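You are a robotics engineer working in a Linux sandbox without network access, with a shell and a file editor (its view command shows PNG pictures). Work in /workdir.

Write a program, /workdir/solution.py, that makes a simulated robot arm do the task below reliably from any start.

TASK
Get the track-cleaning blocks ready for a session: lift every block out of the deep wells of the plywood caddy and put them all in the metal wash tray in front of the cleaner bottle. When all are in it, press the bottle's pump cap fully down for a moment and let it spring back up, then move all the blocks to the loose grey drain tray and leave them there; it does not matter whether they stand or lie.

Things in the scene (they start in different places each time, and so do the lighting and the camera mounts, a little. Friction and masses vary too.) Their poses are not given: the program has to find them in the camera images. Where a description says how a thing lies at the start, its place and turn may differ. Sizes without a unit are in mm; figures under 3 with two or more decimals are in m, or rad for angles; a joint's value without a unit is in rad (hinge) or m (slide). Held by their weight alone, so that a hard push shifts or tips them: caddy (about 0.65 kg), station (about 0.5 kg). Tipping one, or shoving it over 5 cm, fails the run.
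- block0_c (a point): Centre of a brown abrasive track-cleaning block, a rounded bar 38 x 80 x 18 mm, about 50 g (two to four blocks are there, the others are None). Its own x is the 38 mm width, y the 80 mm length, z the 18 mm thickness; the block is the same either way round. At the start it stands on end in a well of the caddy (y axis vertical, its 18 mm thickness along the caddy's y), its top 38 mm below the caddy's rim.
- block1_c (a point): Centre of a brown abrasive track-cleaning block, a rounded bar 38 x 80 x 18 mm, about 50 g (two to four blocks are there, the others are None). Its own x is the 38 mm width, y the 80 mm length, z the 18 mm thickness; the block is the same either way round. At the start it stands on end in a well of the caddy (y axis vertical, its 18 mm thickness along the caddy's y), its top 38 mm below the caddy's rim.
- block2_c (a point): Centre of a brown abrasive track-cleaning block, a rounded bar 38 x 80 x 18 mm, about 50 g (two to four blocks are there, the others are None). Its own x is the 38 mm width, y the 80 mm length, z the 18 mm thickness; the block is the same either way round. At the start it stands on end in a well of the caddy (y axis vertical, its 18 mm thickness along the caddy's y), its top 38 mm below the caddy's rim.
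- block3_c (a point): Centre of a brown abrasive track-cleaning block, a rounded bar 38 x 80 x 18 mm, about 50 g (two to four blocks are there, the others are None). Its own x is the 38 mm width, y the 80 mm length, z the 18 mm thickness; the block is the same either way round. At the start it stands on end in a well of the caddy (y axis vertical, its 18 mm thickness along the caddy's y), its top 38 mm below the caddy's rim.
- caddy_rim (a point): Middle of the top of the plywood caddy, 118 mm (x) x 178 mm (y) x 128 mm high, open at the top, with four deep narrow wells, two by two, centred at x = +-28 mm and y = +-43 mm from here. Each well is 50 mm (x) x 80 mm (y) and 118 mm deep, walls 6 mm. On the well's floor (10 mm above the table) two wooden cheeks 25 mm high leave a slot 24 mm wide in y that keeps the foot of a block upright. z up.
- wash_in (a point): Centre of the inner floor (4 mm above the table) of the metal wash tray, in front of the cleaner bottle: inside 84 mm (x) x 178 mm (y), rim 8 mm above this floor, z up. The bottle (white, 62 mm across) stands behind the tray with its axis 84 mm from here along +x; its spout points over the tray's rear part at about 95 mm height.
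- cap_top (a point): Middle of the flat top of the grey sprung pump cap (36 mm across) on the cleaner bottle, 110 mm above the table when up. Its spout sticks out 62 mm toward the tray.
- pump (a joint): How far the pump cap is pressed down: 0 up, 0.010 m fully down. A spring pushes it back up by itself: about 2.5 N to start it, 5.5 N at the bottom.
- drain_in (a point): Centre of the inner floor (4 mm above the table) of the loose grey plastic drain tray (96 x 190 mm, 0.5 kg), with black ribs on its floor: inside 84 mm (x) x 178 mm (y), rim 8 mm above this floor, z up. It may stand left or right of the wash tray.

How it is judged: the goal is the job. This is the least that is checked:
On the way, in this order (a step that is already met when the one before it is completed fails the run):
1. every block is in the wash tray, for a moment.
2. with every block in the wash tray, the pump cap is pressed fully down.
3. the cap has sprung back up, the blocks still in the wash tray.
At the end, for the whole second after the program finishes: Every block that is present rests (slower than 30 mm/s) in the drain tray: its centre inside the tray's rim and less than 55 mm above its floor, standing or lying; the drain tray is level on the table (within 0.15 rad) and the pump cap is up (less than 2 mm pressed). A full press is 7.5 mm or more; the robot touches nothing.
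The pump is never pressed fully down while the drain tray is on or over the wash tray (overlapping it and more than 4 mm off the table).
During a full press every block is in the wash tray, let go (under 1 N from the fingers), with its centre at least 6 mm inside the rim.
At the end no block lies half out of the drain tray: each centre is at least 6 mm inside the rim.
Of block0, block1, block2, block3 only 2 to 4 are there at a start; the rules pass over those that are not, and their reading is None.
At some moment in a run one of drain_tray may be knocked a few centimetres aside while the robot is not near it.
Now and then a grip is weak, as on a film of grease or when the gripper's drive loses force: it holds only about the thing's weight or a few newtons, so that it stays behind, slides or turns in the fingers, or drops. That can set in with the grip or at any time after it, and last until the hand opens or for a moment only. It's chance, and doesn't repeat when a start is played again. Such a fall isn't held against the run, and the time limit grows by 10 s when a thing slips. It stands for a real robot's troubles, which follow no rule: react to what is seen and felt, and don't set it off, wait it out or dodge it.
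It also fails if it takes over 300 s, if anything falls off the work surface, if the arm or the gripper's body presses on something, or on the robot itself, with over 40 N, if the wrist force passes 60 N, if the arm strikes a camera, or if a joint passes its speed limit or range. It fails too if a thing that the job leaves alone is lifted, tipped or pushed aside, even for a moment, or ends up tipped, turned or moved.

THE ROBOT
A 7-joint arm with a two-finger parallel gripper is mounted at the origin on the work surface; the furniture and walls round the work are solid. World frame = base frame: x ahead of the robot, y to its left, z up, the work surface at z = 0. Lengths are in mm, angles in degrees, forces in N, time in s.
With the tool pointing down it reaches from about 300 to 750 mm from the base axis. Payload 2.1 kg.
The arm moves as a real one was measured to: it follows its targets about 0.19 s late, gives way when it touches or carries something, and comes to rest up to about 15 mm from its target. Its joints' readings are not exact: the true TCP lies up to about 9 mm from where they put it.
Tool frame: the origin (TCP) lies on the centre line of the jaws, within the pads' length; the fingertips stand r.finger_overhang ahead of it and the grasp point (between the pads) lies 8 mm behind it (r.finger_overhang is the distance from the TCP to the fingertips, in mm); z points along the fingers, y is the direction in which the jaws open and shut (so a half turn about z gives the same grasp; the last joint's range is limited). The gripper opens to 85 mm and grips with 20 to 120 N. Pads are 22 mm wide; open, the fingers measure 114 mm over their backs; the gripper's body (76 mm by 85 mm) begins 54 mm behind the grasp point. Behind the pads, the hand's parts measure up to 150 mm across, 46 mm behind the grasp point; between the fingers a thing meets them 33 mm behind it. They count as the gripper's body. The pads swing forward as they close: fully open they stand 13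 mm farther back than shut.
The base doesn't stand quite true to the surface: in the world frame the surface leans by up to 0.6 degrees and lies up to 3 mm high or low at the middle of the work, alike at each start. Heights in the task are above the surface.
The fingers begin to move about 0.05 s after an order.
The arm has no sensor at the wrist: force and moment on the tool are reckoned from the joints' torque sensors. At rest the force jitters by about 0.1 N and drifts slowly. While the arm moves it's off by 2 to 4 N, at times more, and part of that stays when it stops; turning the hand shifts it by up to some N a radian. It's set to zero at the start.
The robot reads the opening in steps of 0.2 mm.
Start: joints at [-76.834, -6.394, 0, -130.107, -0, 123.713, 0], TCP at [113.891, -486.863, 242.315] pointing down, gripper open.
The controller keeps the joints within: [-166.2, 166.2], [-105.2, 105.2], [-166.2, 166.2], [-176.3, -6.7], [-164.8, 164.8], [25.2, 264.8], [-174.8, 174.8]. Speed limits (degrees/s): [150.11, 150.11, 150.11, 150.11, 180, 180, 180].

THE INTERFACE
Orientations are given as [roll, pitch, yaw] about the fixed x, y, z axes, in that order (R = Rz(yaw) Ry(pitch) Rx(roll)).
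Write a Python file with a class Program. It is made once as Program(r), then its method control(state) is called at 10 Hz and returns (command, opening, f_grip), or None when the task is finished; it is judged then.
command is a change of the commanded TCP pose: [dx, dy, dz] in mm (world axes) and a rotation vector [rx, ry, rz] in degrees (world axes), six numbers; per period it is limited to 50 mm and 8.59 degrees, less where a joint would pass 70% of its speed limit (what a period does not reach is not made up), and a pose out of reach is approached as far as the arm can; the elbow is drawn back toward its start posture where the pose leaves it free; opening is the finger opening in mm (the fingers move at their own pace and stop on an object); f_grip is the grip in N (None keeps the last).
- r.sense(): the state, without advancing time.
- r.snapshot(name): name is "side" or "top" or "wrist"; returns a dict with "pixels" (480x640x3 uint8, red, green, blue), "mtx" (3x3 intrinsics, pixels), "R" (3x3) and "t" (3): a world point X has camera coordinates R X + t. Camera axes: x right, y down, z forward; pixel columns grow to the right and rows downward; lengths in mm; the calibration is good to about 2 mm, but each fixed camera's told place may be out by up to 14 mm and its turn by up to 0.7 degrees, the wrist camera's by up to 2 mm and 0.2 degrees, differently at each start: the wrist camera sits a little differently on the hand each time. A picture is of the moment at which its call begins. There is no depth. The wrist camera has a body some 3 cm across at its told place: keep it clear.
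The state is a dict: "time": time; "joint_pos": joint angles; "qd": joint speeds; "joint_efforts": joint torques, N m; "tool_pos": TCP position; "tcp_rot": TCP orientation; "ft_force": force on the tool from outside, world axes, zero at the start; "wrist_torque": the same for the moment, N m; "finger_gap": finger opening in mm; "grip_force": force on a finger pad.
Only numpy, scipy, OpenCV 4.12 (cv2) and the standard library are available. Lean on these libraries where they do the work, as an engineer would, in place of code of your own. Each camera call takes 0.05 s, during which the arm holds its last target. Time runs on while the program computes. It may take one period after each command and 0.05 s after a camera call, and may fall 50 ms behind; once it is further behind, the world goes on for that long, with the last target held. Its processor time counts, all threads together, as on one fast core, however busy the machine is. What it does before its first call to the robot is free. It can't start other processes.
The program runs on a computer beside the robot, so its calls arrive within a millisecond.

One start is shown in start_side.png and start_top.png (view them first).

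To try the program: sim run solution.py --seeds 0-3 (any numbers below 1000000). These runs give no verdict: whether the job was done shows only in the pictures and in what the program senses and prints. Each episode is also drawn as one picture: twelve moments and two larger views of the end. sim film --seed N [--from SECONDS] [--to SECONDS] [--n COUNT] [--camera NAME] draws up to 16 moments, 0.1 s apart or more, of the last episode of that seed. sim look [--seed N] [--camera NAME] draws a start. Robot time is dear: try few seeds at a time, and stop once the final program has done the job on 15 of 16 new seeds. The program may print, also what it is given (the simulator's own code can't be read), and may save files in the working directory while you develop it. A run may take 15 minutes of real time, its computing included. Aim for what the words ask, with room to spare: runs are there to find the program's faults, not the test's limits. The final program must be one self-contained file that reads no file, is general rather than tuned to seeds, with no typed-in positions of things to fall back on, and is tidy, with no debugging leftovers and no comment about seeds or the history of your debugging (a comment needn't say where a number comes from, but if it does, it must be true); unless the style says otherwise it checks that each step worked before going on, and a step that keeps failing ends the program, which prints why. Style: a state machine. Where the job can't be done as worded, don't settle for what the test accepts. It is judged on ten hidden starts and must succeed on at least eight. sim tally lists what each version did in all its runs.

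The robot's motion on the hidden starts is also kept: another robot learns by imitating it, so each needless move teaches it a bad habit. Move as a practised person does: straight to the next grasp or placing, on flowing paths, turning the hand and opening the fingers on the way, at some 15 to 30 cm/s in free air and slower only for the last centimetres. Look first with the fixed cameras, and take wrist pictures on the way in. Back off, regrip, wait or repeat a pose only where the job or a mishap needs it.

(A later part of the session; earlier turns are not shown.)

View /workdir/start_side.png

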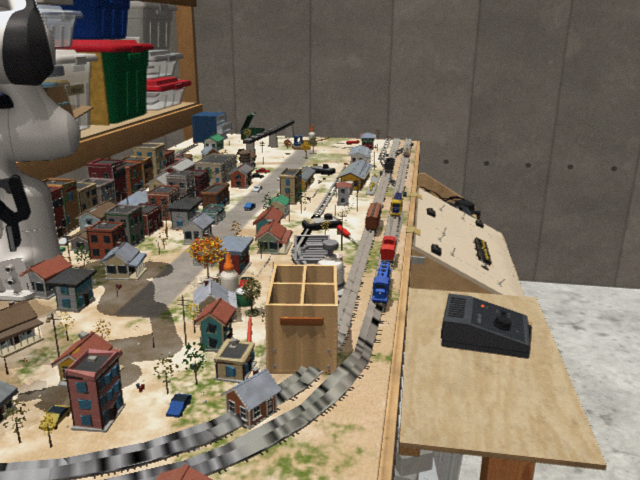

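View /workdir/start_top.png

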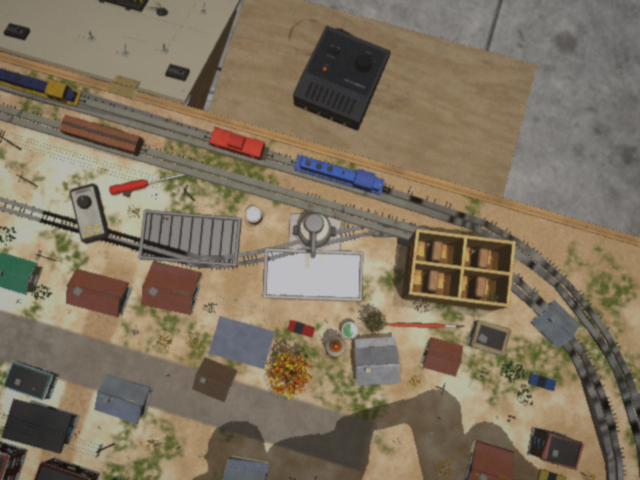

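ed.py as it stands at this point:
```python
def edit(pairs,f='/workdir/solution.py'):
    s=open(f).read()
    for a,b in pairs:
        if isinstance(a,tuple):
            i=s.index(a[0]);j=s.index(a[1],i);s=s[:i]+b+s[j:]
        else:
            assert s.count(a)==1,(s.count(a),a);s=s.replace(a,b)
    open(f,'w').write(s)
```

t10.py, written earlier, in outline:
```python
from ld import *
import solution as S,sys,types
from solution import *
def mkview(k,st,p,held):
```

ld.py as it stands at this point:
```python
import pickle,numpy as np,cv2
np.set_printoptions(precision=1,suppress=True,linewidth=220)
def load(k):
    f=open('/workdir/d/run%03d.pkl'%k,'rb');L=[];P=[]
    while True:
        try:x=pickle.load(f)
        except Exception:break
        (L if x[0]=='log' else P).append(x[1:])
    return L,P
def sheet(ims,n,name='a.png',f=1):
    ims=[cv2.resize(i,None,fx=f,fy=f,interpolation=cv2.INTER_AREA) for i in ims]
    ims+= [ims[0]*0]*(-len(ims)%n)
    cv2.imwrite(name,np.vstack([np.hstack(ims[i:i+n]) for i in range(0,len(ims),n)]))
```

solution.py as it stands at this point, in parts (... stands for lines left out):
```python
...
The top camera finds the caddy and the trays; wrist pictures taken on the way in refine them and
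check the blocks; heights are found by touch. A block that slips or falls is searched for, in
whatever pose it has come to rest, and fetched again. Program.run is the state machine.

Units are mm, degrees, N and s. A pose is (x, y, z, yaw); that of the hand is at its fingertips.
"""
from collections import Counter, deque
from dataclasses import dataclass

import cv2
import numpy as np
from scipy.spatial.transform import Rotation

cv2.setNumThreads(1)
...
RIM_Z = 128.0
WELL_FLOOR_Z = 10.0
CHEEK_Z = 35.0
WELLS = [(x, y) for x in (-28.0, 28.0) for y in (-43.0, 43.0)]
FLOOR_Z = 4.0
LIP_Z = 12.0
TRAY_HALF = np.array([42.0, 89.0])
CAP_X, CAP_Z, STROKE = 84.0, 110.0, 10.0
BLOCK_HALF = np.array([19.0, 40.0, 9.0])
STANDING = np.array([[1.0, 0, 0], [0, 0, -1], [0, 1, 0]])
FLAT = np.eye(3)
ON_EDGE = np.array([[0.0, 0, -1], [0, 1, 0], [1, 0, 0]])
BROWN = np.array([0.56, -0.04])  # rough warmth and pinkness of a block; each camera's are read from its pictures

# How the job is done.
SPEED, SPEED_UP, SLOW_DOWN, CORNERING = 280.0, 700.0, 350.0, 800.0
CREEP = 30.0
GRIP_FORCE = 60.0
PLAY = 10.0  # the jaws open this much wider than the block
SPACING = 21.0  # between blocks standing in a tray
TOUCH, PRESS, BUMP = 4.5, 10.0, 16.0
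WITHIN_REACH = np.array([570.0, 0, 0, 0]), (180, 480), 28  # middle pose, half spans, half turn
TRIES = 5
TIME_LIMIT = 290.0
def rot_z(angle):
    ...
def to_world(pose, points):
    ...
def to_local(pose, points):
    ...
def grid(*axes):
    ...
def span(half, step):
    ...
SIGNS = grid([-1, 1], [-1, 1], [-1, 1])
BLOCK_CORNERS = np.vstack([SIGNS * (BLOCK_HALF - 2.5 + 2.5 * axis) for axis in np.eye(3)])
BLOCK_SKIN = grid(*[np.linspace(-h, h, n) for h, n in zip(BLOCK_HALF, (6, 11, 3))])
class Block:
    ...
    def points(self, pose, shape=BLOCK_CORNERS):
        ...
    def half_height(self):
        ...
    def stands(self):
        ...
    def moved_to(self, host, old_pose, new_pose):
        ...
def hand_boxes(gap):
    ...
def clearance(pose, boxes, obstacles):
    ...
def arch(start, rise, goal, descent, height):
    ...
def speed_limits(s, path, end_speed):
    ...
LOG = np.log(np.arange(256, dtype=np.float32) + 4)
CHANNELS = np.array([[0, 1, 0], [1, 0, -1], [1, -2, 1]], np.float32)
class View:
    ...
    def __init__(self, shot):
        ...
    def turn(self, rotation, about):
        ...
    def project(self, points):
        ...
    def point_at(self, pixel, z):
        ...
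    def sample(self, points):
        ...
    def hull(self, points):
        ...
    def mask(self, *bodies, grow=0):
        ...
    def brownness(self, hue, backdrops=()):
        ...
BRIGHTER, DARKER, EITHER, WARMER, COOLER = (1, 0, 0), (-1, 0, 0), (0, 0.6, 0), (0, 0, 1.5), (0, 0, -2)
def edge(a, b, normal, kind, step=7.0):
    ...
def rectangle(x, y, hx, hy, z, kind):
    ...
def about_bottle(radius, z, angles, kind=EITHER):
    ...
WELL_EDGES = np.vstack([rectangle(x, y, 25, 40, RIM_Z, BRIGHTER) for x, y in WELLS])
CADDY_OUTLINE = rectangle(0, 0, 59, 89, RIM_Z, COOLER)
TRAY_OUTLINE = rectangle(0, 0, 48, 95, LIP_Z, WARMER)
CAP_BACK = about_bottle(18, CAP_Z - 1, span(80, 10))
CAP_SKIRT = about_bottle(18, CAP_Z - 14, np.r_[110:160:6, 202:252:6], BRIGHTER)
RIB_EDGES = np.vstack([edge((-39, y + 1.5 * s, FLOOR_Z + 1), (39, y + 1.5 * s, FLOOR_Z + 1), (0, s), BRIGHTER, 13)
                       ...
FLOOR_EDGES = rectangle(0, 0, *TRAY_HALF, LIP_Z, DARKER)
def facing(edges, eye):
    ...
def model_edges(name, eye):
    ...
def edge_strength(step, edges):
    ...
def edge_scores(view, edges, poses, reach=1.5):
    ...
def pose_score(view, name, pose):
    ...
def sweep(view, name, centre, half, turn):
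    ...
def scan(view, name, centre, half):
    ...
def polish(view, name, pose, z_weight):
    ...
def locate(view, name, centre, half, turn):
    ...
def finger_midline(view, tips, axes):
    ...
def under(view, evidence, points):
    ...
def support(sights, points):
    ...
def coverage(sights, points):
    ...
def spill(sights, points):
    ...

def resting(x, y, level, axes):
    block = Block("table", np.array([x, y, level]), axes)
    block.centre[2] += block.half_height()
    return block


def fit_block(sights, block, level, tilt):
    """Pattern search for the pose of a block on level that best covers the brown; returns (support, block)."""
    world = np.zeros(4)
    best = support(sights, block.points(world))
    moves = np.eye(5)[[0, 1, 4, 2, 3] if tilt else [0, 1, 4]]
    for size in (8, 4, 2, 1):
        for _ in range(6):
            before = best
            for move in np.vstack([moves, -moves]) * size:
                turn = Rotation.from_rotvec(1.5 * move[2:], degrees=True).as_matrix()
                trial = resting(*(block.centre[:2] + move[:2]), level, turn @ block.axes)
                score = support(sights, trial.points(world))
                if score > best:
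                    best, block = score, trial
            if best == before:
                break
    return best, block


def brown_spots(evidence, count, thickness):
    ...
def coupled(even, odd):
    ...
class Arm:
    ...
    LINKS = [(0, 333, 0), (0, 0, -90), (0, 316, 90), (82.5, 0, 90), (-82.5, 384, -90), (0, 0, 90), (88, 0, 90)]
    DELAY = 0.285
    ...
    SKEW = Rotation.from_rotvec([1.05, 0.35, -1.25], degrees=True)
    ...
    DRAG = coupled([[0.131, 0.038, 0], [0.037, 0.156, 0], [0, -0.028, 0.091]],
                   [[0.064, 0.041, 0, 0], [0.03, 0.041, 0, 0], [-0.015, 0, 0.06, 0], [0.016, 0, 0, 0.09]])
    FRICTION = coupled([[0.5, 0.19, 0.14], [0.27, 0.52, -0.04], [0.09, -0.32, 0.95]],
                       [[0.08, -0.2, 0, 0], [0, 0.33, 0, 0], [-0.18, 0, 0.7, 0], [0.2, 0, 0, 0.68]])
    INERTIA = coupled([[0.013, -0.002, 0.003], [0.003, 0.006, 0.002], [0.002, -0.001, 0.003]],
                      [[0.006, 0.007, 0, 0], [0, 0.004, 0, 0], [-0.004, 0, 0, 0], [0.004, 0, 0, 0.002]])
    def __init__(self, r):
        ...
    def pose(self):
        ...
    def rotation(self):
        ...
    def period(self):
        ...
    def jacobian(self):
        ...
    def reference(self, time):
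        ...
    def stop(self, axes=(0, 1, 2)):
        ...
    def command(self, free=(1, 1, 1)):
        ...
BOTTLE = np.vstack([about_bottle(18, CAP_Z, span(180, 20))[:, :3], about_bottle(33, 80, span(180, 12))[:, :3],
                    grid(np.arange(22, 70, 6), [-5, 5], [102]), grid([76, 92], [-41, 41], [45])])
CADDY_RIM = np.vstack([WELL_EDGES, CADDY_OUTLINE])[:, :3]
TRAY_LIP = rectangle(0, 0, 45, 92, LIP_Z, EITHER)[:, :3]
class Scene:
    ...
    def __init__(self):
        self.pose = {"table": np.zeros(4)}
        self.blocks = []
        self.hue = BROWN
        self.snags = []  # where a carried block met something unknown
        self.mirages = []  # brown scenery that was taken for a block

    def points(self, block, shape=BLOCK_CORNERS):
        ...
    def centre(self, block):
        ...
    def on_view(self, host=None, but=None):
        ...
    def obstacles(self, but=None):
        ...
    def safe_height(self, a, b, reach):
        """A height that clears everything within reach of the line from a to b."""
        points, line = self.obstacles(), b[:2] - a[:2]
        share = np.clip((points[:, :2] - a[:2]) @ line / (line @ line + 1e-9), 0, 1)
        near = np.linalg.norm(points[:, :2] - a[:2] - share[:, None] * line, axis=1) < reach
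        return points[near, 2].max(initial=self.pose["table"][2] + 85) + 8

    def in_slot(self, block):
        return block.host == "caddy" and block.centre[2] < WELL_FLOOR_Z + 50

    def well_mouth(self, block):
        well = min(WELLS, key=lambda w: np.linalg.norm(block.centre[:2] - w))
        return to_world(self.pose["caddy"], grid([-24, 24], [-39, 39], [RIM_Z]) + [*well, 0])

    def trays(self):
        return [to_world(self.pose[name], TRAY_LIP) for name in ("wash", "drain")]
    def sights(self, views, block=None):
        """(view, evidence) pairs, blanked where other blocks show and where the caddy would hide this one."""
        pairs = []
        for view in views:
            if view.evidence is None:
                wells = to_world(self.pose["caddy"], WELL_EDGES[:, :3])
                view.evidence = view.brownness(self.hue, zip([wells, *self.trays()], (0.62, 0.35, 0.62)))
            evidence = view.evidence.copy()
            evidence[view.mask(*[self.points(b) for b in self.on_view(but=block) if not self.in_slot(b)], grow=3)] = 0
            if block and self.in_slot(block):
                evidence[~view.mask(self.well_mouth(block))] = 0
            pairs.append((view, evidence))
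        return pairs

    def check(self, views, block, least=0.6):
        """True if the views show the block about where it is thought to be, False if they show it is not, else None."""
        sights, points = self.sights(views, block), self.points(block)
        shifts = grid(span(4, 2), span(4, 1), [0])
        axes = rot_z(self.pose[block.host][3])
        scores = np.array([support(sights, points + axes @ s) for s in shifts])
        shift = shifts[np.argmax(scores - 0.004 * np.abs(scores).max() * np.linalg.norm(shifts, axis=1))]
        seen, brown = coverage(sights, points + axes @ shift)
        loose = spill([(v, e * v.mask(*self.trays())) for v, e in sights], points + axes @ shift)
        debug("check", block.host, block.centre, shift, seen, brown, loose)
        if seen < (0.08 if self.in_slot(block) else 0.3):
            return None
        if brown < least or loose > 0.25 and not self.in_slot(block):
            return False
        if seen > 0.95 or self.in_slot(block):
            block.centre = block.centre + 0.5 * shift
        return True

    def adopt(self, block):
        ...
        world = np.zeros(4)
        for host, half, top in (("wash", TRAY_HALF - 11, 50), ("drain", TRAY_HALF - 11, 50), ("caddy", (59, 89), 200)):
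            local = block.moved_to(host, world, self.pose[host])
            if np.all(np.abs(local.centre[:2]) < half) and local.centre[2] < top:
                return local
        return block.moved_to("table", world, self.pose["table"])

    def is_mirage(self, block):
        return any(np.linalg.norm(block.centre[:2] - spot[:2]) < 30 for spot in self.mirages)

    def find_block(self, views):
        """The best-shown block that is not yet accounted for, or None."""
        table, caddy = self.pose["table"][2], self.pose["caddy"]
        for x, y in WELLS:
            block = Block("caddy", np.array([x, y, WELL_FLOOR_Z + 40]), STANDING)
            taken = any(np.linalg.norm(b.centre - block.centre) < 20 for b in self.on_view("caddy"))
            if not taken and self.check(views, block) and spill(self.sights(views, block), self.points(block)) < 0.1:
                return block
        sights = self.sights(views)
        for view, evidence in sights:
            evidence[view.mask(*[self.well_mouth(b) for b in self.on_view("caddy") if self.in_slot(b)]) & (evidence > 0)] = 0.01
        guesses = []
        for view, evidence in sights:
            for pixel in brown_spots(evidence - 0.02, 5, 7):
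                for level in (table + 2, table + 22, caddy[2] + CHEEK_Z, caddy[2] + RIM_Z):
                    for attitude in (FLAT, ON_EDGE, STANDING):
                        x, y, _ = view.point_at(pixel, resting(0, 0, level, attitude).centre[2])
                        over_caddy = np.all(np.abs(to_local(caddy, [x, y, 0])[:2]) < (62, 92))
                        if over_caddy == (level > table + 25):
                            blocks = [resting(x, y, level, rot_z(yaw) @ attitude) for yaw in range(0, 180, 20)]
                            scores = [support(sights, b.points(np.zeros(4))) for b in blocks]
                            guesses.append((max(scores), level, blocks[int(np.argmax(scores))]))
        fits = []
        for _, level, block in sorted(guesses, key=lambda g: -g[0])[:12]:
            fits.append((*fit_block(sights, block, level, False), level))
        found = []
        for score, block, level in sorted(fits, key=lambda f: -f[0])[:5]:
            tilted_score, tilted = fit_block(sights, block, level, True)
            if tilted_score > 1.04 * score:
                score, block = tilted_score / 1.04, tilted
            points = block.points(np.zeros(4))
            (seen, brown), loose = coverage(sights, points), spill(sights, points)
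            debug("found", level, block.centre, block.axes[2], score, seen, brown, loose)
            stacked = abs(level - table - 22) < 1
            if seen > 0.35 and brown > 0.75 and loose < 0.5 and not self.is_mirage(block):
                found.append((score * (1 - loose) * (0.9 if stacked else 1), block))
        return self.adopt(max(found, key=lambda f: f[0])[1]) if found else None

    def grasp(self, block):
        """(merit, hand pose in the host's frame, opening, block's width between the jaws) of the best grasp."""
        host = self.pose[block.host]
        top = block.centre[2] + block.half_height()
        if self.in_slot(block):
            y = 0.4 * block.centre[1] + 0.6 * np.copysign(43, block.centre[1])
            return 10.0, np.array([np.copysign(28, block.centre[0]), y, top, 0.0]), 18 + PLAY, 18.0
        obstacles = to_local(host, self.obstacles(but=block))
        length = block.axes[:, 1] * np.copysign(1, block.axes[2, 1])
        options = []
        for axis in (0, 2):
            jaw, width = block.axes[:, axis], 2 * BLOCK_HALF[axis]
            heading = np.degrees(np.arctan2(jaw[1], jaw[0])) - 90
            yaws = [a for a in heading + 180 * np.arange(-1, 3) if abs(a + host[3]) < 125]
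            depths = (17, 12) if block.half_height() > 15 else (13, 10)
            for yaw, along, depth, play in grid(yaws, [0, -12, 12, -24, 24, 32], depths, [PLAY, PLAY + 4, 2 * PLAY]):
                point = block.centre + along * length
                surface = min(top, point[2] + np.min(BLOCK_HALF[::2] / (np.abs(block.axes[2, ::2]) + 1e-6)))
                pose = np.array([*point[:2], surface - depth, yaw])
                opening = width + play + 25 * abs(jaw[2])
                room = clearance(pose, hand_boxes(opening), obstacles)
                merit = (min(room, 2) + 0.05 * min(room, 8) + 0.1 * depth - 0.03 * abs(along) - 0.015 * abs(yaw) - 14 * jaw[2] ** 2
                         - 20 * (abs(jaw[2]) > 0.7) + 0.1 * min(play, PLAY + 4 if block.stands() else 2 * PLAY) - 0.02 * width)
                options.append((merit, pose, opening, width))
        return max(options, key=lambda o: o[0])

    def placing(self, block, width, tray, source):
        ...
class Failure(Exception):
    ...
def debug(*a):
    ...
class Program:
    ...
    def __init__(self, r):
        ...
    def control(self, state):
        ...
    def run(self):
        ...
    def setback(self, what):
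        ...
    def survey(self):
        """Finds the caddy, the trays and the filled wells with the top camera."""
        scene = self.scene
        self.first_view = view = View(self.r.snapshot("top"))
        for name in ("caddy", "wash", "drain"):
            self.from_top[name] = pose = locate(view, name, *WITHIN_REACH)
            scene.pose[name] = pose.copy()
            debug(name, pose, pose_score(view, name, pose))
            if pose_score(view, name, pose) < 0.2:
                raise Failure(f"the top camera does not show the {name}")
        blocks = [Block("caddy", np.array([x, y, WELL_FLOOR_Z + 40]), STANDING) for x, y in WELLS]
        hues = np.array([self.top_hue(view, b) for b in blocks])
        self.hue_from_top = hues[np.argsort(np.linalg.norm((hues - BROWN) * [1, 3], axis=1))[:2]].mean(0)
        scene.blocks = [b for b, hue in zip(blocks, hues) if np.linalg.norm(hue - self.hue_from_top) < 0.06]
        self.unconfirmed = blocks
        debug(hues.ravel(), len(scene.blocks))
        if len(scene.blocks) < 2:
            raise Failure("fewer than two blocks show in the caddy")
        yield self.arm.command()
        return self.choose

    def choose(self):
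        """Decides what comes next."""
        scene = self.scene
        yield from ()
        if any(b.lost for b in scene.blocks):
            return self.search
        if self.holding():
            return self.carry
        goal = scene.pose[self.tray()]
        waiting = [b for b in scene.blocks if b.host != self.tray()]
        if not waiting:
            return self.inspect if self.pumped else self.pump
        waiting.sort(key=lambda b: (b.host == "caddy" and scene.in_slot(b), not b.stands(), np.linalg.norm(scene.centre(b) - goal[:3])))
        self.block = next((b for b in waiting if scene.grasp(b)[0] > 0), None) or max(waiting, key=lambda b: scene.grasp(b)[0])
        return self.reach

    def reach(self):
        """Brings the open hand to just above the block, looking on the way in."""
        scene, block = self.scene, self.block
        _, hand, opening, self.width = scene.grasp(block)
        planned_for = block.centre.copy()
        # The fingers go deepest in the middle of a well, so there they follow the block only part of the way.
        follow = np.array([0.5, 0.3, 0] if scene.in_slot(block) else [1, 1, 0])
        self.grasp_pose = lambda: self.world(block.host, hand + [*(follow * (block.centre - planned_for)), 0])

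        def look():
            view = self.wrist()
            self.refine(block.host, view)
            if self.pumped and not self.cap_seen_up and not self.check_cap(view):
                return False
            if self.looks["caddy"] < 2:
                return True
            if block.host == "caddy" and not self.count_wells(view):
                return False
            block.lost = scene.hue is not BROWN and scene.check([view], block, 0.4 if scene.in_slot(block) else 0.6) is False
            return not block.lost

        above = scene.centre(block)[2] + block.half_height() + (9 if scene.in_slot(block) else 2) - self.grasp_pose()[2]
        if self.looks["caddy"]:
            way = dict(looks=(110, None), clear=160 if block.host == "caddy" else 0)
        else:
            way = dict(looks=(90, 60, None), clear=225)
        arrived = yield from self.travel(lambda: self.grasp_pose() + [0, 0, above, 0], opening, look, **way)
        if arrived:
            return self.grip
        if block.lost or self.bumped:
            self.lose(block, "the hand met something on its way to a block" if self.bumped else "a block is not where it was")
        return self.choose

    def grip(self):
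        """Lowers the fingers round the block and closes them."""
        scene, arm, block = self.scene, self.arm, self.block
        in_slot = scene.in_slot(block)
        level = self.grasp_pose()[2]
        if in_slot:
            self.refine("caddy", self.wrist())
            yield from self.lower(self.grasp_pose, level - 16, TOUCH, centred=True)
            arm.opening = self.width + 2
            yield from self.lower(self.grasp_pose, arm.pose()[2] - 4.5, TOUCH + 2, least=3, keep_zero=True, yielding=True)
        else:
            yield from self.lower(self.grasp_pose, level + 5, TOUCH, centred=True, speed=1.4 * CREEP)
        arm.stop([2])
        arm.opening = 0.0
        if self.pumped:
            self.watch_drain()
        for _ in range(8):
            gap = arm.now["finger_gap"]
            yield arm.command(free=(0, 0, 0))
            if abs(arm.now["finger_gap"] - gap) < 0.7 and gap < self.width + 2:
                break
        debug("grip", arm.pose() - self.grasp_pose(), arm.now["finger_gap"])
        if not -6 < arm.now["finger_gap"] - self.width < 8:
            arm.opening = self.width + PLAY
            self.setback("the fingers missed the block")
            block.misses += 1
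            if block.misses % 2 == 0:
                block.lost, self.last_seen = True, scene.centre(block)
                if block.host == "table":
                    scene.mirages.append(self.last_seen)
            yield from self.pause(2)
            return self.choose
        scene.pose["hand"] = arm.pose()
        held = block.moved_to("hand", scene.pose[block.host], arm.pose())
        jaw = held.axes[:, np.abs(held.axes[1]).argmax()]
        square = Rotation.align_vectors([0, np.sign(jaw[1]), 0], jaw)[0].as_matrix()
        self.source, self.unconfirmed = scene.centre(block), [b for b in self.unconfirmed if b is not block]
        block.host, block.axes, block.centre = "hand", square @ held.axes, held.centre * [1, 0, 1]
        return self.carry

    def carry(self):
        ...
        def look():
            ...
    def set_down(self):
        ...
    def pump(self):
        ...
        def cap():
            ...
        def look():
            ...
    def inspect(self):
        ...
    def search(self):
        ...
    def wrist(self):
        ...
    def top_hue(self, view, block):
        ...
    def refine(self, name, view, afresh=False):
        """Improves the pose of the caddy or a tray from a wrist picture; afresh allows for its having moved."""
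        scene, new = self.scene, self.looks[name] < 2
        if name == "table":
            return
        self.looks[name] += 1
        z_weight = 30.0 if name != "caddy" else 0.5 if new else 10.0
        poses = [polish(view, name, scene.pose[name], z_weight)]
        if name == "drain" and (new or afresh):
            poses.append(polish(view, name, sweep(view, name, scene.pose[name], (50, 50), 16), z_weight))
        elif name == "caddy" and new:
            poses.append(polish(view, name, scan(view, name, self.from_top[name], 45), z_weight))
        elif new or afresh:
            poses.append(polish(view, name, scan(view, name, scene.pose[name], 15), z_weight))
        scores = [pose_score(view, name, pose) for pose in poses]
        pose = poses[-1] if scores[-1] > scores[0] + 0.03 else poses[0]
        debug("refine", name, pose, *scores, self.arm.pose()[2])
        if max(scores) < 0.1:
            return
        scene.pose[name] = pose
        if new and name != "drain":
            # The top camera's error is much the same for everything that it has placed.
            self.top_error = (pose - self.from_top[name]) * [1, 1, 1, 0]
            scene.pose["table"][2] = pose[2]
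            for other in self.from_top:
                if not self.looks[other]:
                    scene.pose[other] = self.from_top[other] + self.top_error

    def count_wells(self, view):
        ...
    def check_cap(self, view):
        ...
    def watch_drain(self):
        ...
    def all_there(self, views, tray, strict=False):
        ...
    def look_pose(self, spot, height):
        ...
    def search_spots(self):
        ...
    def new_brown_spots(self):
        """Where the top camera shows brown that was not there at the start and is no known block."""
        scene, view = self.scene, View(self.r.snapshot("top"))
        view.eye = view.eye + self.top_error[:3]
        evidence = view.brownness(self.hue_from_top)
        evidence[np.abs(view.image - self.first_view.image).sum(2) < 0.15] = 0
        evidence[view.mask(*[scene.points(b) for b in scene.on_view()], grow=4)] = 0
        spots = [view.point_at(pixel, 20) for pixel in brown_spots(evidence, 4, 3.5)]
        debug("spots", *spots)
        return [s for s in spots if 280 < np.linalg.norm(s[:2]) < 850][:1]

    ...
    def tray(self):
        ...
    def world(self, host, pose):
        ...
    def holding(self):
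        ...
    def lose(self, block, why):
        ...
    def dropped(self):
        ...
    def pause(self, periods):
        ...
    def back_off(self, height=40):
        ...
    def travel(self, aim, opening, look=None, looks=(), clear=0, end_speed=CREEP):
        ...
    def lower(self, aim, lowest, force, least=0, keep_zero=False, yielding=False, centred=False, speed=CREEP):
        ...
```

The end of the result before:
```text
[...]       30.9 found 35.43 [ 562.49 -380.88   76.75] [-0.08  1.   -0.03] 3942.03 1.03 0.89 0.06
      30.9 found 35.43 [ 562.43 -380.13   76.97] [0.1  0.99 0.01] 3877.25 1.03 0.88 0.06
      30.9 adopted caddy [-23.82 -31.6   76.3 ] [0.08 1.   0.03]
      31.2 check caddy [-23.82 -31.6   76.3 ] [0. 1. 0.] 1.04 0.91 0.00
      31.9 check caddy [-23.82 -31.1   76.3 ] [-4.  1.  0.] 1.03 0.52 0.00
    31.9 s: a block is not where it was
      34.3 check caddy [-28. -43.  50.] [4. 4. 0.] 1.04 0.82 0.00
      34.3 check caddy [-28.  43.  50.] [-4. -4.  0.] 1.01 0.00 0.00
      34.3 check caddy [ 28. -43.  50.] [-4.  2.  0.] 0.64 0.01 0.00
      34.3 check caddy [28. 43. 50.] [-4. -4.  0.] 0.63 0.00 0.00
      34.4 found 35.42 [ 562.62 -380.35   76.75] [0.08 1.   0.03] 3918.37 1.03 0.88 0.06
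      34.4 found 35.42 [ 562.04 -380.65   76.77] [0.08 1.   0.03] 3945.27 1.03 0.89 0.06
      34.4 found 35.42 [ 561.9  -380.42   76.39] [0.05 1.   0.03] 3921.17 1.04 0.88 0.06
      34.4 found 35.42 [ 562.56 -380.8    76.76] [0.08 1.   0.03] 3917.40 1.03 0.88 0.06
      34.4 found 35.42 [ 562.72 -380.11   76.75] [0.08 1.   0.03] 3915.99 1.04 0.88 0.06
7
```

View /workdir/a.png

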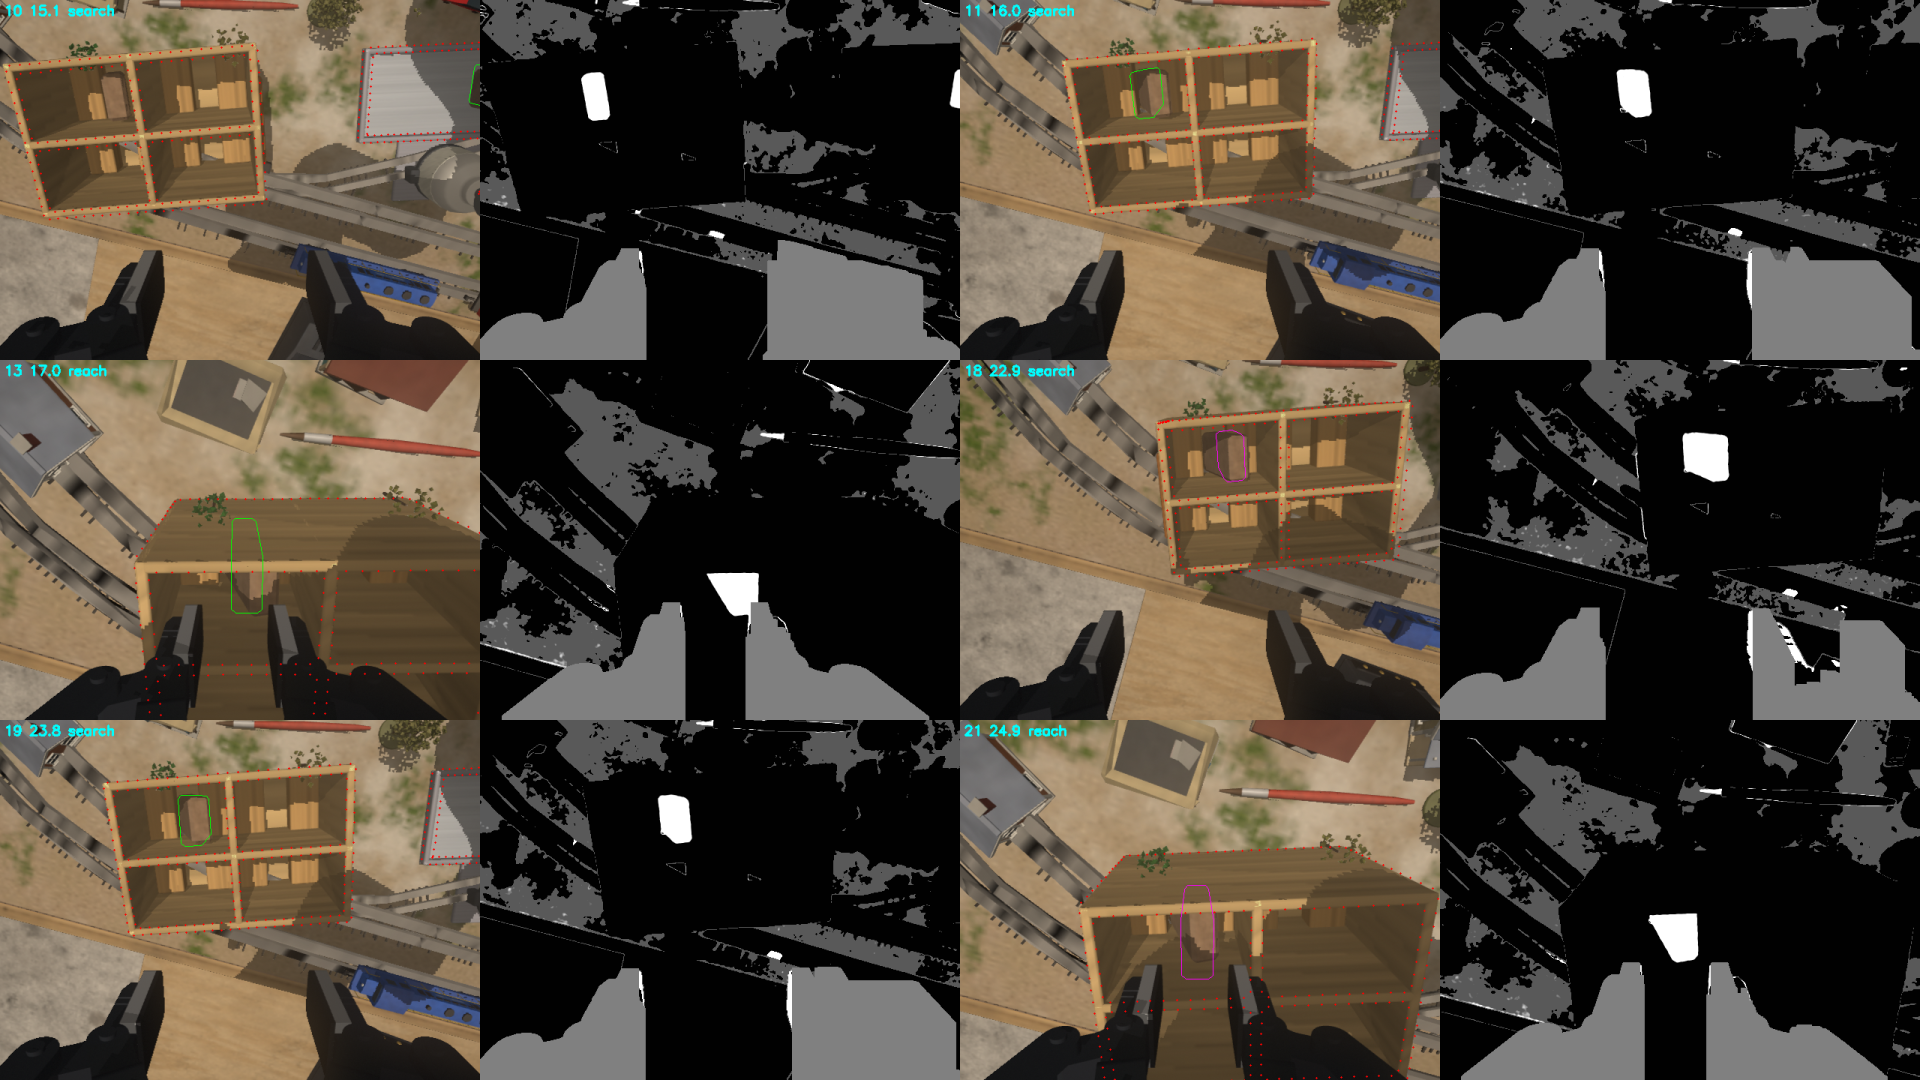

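```bash
cd /workdir && cp solution.py sol_v12.py && cat > e30.py <<'E'
from ed import edit
edit([
("ON_EDGE = np.array([[0.0, 0, -1], [0, 1, 0], [1, 0, 0]])\n",
 "ON_EDGE = np.array([[0.0, 0, -1], [0, 1, 0], [1, 0, 0]])\nLEAN = 14.0  # of a block that has fallen against a cheek of its slot\n"),
("def fit_block(sights", '''def slotted(x, y, side=0):
    """A block in the slot of the well at x, y: upright, or leaning to the side +y or -y."""
    axes = Rotation.from_euler("x", -side * LEAN, degrees=True).as_matrix() @ STANDING
    return Block("caddy", np.array([x, y + 6.5 * side, WELL_FLOOR_Z + BLOCK_HALF[1]]), axes)


def fit_block(sights'''),
("        self.mirages = []  # brown scenery that was taken for a block\n",
 "        self.mirages = []  # blocks that were thought to be there, but that the fingers missed\n"
 "        self.scenery = []  # the top camera's first picture and its brownness\n"),
(("    def in_slot(self, block):","    def well_mouth"),'''    def in_well(self, block):
        return block.host == "caddy" and block.centre[2] < RIM_Z - 30

    def in_slot(self, block):
        return block.host == "caddy" and block.centre[2] < WELL_FLOOR_Z + 50

    def lean(self, block):
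        """1 or -1 for a block that leans in its slot toward +y or -y, else 0."""
        slope = block.axes[1, 1] * block.axes[2, 1]
        return np.sign(slope) if self.in_slot(block) and abs(slope) > 0.15 else 0

'''),
("if not self.in_slot(b)], grow=3)","if not self.in_well(b)], grow=3)"),
("            if block and self.in_slot(block):","            if block and self.in_well(block):"),
("(0.08 if self.in_slot(block) else 0.3)","(0.08 if self.in_well(block) else 0.3)"),
("loose > 0.25 and not self.in_slot(block)","loose > 0.25 and not self.in_well(block)"),
("if seen > 0.95 or self.in_slot(block)","if seen > 0.95 or self.in_well(block)"),
("def check(self, views, block, least=0.6)","def check(self, views, block, least=0.55)"),
(("    def is_mirage(self, block):","    def grasp(self, block):"),'''    def is_mirage(self, block):
        if block.host == "table" and coverage(self.scenery, self.points(block))[1] > 0.6:
            return True
        return any(np.linalg.norm(self.centre(block) - self.centre(other)) < 8 and abs(block.axes[2] @ other.axes[2]) > 0.98
                   for other in self.mirages)

    def loose_fits(self, views):
        """Blocks fitted to the brown patches that are not accounted for, each with the odds of its kind of pose."""
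        table, caddy, world = self.pose["table"][2], self.pose["caddy"], np.zeros(4)
        sights = self.sights(views)
        guesses = []
        for view, evidence in sights:
            taken = view.mask(*[self.well_mouth(b) for b in self.on_view() if self.in_well(b)])
            evidence[taken & (evidence > 0)] = 0.01
        for view, evidence in sights:
            for pixel in brown_spots(evidence - 0.02, 5, 7):
                for level in (table + 2, table + 22, caddy[2] + CHEEK_Z, caddy[2] + RIM_Z):
                    for attitude in (FLAT, ON_EDGE, STANDING):
                        x, y, _ = view.point_at(pixel, resting(0, 0, level, attitude).centre[2])
                        over_caddy = np.all(np.abs(to_local(caddy, [x, y, 0])[:2]) < (62, 92))
                        if over_caddy == (level > table + 25):
                            blocks = [resting(x, y, level, rot_z(yaw) @ attitude) for yaw in range(0, 180, 20)]
                            scores = [support(sights, b.points(world)) for b in blocks]
                            guesses.append((max(scores), level, blocks[int(np.argmax(scores))]))
        guesses.sort(key=lambda g: -g[0])
        fits = sorted([(*fit_block(sights, block, level, False), level) for _, level, block in guesses[:14]], key=lambda f: -f[0])
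        for rank, (_, block, level) in enumerate(fits):
            odds = 1.0 if level < table + 10 else 0.9
            yield self.adopt(block), odds
            if rank < 5:
                yield self.adopt(fit_block(sights, block, level, True)[1]), 0.95 * odds

    def slot_fits(self, views):
        """Blocks fitted to the slots that are thought to be empty, each with the odds of its kind of pose."""
        for x, y in WELLS:
            if not any(self.in_well(b) and np.linalg.norm(b.centre[:2] - (x, y)) < 25 for b in self.on_view()):
                sights = self.sights(views, slotted(x, y))
                for side in (0, -1, 1):
                    blocks = [slotted(x + dx, y + dy, side) for dx, dy in grid(span(6, 2), span(1.5 if side else 3, 1.5))]
                    yield max(blocks, key=lambda b: support(sights, self.points(b))), 1.0 if side else 1.05

    def find_block(self, views):
        """The best-shown block that is not yet accounted for, or None."""
        found = []
        for block, odds in [*self.slot_fits(views), *self.loose_fits(views)]:
            sights, points = self.sights(views, block), self.points(block)
            (seen, brown), loose = coverage(sights, points), spill(sights, points)
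            taken = self.in_well(block) and any(np.allclose(self.well_mouth(b), self.well_mouth(block)) for b in self.on_view() if self.in_well(b))
            if seen > 0.3 and brown > 0.65 and loose < 0.5 and not taken and not self.is_mirage(block):
                found.append((support(sights, points) * (1 - loose) * odds, block))
                debug("found", block.host, block.centre, block.axes[2], found[-1][0], seen, brown, loose)
        return max(found, key=lambda f: f[0])[1] if found else None

'''),
('''        if self.in_slot(block):
            y = 0.4''','''        if self.lean(block):
            return 5.0, np.array([np.copysign(28, block.centre[0]), np.copysign(43, block.centre[1]) + 6 * self.lean(block), top, 0.0]), 0.0, 18.0
        if self.in_slot(block):
            y = 0.4'''),
('''        blocks = [Block("caddy", np.array([x, y, WELL_FLOOR_Z + 40]), STANDING) for x, y in WELLS]''','''        blocks = [slotted(x, y) for x, y in WELLS]'''),
("        self.first_view = view = View","        view = View"),
("        self.unconfirmed = blocks\n","        self.unconfirmed = blocks\n        scene.scenery = [(view, view.brownness(self.hue_from_top))]\n"),
("self.first_view.image","scene.scenery[0][0].image"),
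("0.4 if scene.in_slot(block) else 0.6) is False","0.4 if scene.in_well(block) else 0.5) is False"),
("        if arrived:\n            return self.grip\n","        if arrived:\n            return self.straighten if scene.lean(block) else self.grip\n"),
("    def grip(self):",'''    def straighten(self):
        """Draws a block that leans in its slot upright with the shut fingertips, as its top is beyond the open ones."""
        scene, arm, block = self.scene, self.arm, self.block
        self.setback("a block leans in its well")
        yield from self.lower(self.grasp_pose, self.grasp_pose()[2] - 10, 2.5, speed=0.7 * CREEP)
        arm.stop([2])
        arm.ref[2] -= 1
        for _ in range(5):
            arm.ref[:3] -= rot_z(arm.ref[3]) @ [0, 1.7 * scene.lean(block), 0]
            yield arm.command(free=(1, 1, 0))
        yield from self.pause(2)
        block.centre[1], block.axes = np.copysign(43, block.centre[1]), STANDING
        return self.choose

    def grip(self):'''),
('''            if block.misses % 2 == 0:
                block.lost, self.last_seen = True, scene.centre(block)
                if block.host == "table":
                    scene.mirages.append(self.last_seen)
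''','''            if block.misses % 2 == 0 or not in_slot:
                block.lost, self.last_seen = True, scene.centre(block)
            if block.misses % 2 == 0 and block.host == "table":
                scene.mirages.append(replace(block))
'''),
("from dataclasses import dataclass","from dataclasses import dataclass, replace"),
("            scene.pose[\"table\"][2] = pose[2]\n","            scene.pose[\"table\"][2] = pose[2]\n"),
("if block.host == \"caddy\" and scene.in_slot(b)" if 0 else "(b.host == \"caddy\" and scene.in_slot(b), not","(scene.in_slot(b), not"),
])
E
python3 e30.py; cat > t11.py <<'E'
from t10 import *
import time
S.debug=lambda *a: rec.append(a)
for k,i in eval(sys.argv[1]):
    L,P=load(k)
    n,st,p,_,nm,bl,hue=P[i+1]; pose=P[min(i+2,len(P)-1)][3]
    sc=scene(pose,bl,hue)
    for b,x in zip(sc.blocks,bl): b.lost=x[3]
    v0=View(P[0][2]); sc.scenery=[(v0,v0.brownness(np.array([.6,-.05])))]
    vs=[mkview(k,P[j][1],P[j][2],None) for j in (i,i+1)]
    rec.clear();t=time.time();b=sc.find_block(vs);print(k,i,'%.2fs'%(time.time()-t),b and (b.host,b.centre,b.axes[2]))
    seen=set()
    for r in sorted([r for r in rec if r[0]=='found'],key=lambda r:-r[4]):
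        key=(round(r[2][2]/8),round(abs(r[3][1]),2)>.99)
        if key not in seen: seen.add(key);print('    ',*[('%.2f'%x if np.isscalar(x) and not isinstance(x,str) else x) for x in r[1:]])
E
export OMP_NUM_THREADS=1 OPENBLAS_NUM_THREADS=1
python3 - <<'E'
from ld import *
for k in range(17,29):
    L,P=load(k);s=[i for i,p in enumerate(P) if p[4]=='search' and p[0]=='wrist'];print(k,s[::2])
E
python3 t11.py "[(23,10),(23,18),(23,22),(25,16),(25,22),(25,25),(25,28),(25,30),(25,35),(25,38)]"
```

```text
17 []
18 [32, 40]
19 [11, 14, 17, 20, 22]
20 [10]
21 []
22 []
23 [10, 18, 22, 26, 30, 34]
24 [15, 22]
25 [16, 22, 25, 28, 30, 33, 35, 38]
26 [5]
27 []
28 [12, 15]
23 10 0.88s ('caddy', array([-26. , -36.5,  50. ]), array([0.  , 0.97, 0.24]))
     caddy [-26.  -36.5  50. ] [0.   0.97 0.24] 3788.79 1.04 0.91 0.00
     caddy [-45.31 -37.61  56.51] [ 0.96 -0.04  0.28] 2684.72 0.57 0.84 0.01
     caddy [-28.14 -31.31  75.29] [0.01 0.96 0.3 ] 2538.73 1.04 0.77 0.00
     caddy [-27.56 -30.88  75.  ] [0. 1. 0.] 1799.43 0.95 0.66 0.00
23 18 0.96s ('caddy', array([-24., -38.,  50.]), array([0.  , 0.97, 0.24]))
     caddy [-24. -38.  50.] [0.   0.97 0.24] 5443.08 1.03 0.96 0.00
     caddy [-26.02 -36.72  75.63] [ 0.01  0.98 -0.21] 3498.75 1.03 0.85 0.05
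     caddy [-24.14 -32.19  76.24] [0.08 1.   0.01] 3110.83 1.03 0.87 0.06
     caddy [-24.73 -32.99  75.84] [0.05 1.   0.01] 3106.44 1.04 0.87 0.06
     caddy [-23.46 -32.47  76.57] [0.1  0.99 0.01] 3075.25 1.04 0.86 0.07
     caddy [-38.63 -39.94  54.  ] [1. 0. 0.] 2388.77 0.67 0.79 0.10
     caddy [-24. -40.  50.] [0. 1. 0.] 2296.91 1.04 0.81 0.25
23 22 0.88s ('caddy', array([-24., -38.,  50.]), array([0.  , 0.97, 0.24]))
     caddy [-24. -38.  50.] [0.   0.97 0.24] 5467.76 1.04 0.96 0.00
     caddy [-25.28 -32.57  75.95] [-0.05  1.   -0.03] 3158.63 1.04 0.87 0.06
     caddy [-23.94 -32.63  76.22] [0.08 1.   0.01] 3151.07 1.04 0.87 0.06
     caddy [-24. -40.  50.] [0. 1. 0.] 2318.72 1.04 0.81 0.25
     caddy [ -6.11 -31.31  54.  ] [1. 0. 0.] 2215.34 0.73 0.77 0.11
25 16 0.77s ('table', array([579.52, 155.93,  21.  ]), array([1., 0., 0.]))
     table [579.52 155.93  21.  ] [1. 0. 0.] 2482.45 1.04 0.74 0.00
     table [579.   154.57  45.36] [ 0.45  0.89 -0.04] 2265.04 1.04 0.74 0.01
     table [578.97 147.59  42.  ] [0. 1. 0.] 1870.64 1.04 0.77 0.08
     table [579.79 153.1   41.  ] [1. 0. 0.] 1825.04 1.04 0.68 0.00
     table [579.58 145.58  62.  ] [0. 1. 0.] 1397.93 1.04 0.70 0.07
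25 22 0.72s ('table', array([574.58, 145.79,  43.75]), array([-0.1 ,  0.99,  0.05]))
     table [574.58 145.79  43.75] [-0.1   0.99  0.05] 1114.18 1.03 0.69 0.05
25 25 0.79s ('table', array([578.88, 158.87,  21.47]), array([ 1.  , -0.  ,  0.05]))
     table [578.88 158.87  21.47] [ 1.   -0.    0.05] 3787.24 1.04 0.81 0.00
     table [580.53 159.65  41.52] [ 1.   -0.01  0.05] 2943.02 1.04 0.75 0.00
     table [581.63 155.65  42.  ] [0. 1. 0.] 2268.86 1.04 0.78 0.17
     table [583.85 159.78  62.  ] [0. 1. 0.] 1749.47 1.04 0.72 0.18
25 28 0.73s ('table', array([575.93, 145.13,  43.79]), array([-0.1 ,  0.99,  0.08]))
     table [575.93 145.13  43.79] [-0.1   0.99  0.08] 1321.65 1.04 0.71 0.05
25 30 0.71s ('table', array([580.62, 157.47,  21.  ]), array([1., 0., 0.]))
     table [580.62 157.47  21.  ] [1. 0. 0.] 2897.71 0.76 0.82 0.00
     table [578.77 143.45  44.91] [-0.23  0.97  0.03] 2644.45 0.71 0.81 0.00
     table [578.21 140.82  43.33] [-0.08  1.    0.03] 2616.51 0.72 0.83 0.02
     table [578.47 145.22  41.  ] [1. 0. 0.] 2356.80 0.75 0.77 0.00
     table [576.66 130.37  62.  ] [0. 1. 0.] 2128.56 0.70 0.78 0.03
25 35 0.27s None
25 38 0.77s ('table', array([579.98, 156.79,  21.99]), array([ 1.  , -0.01, -0.09]))
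     table [579.98 156.79  21.99] [ 1.   -0.01 -0.09] 1389.75 1.04 0.66 0.00
```

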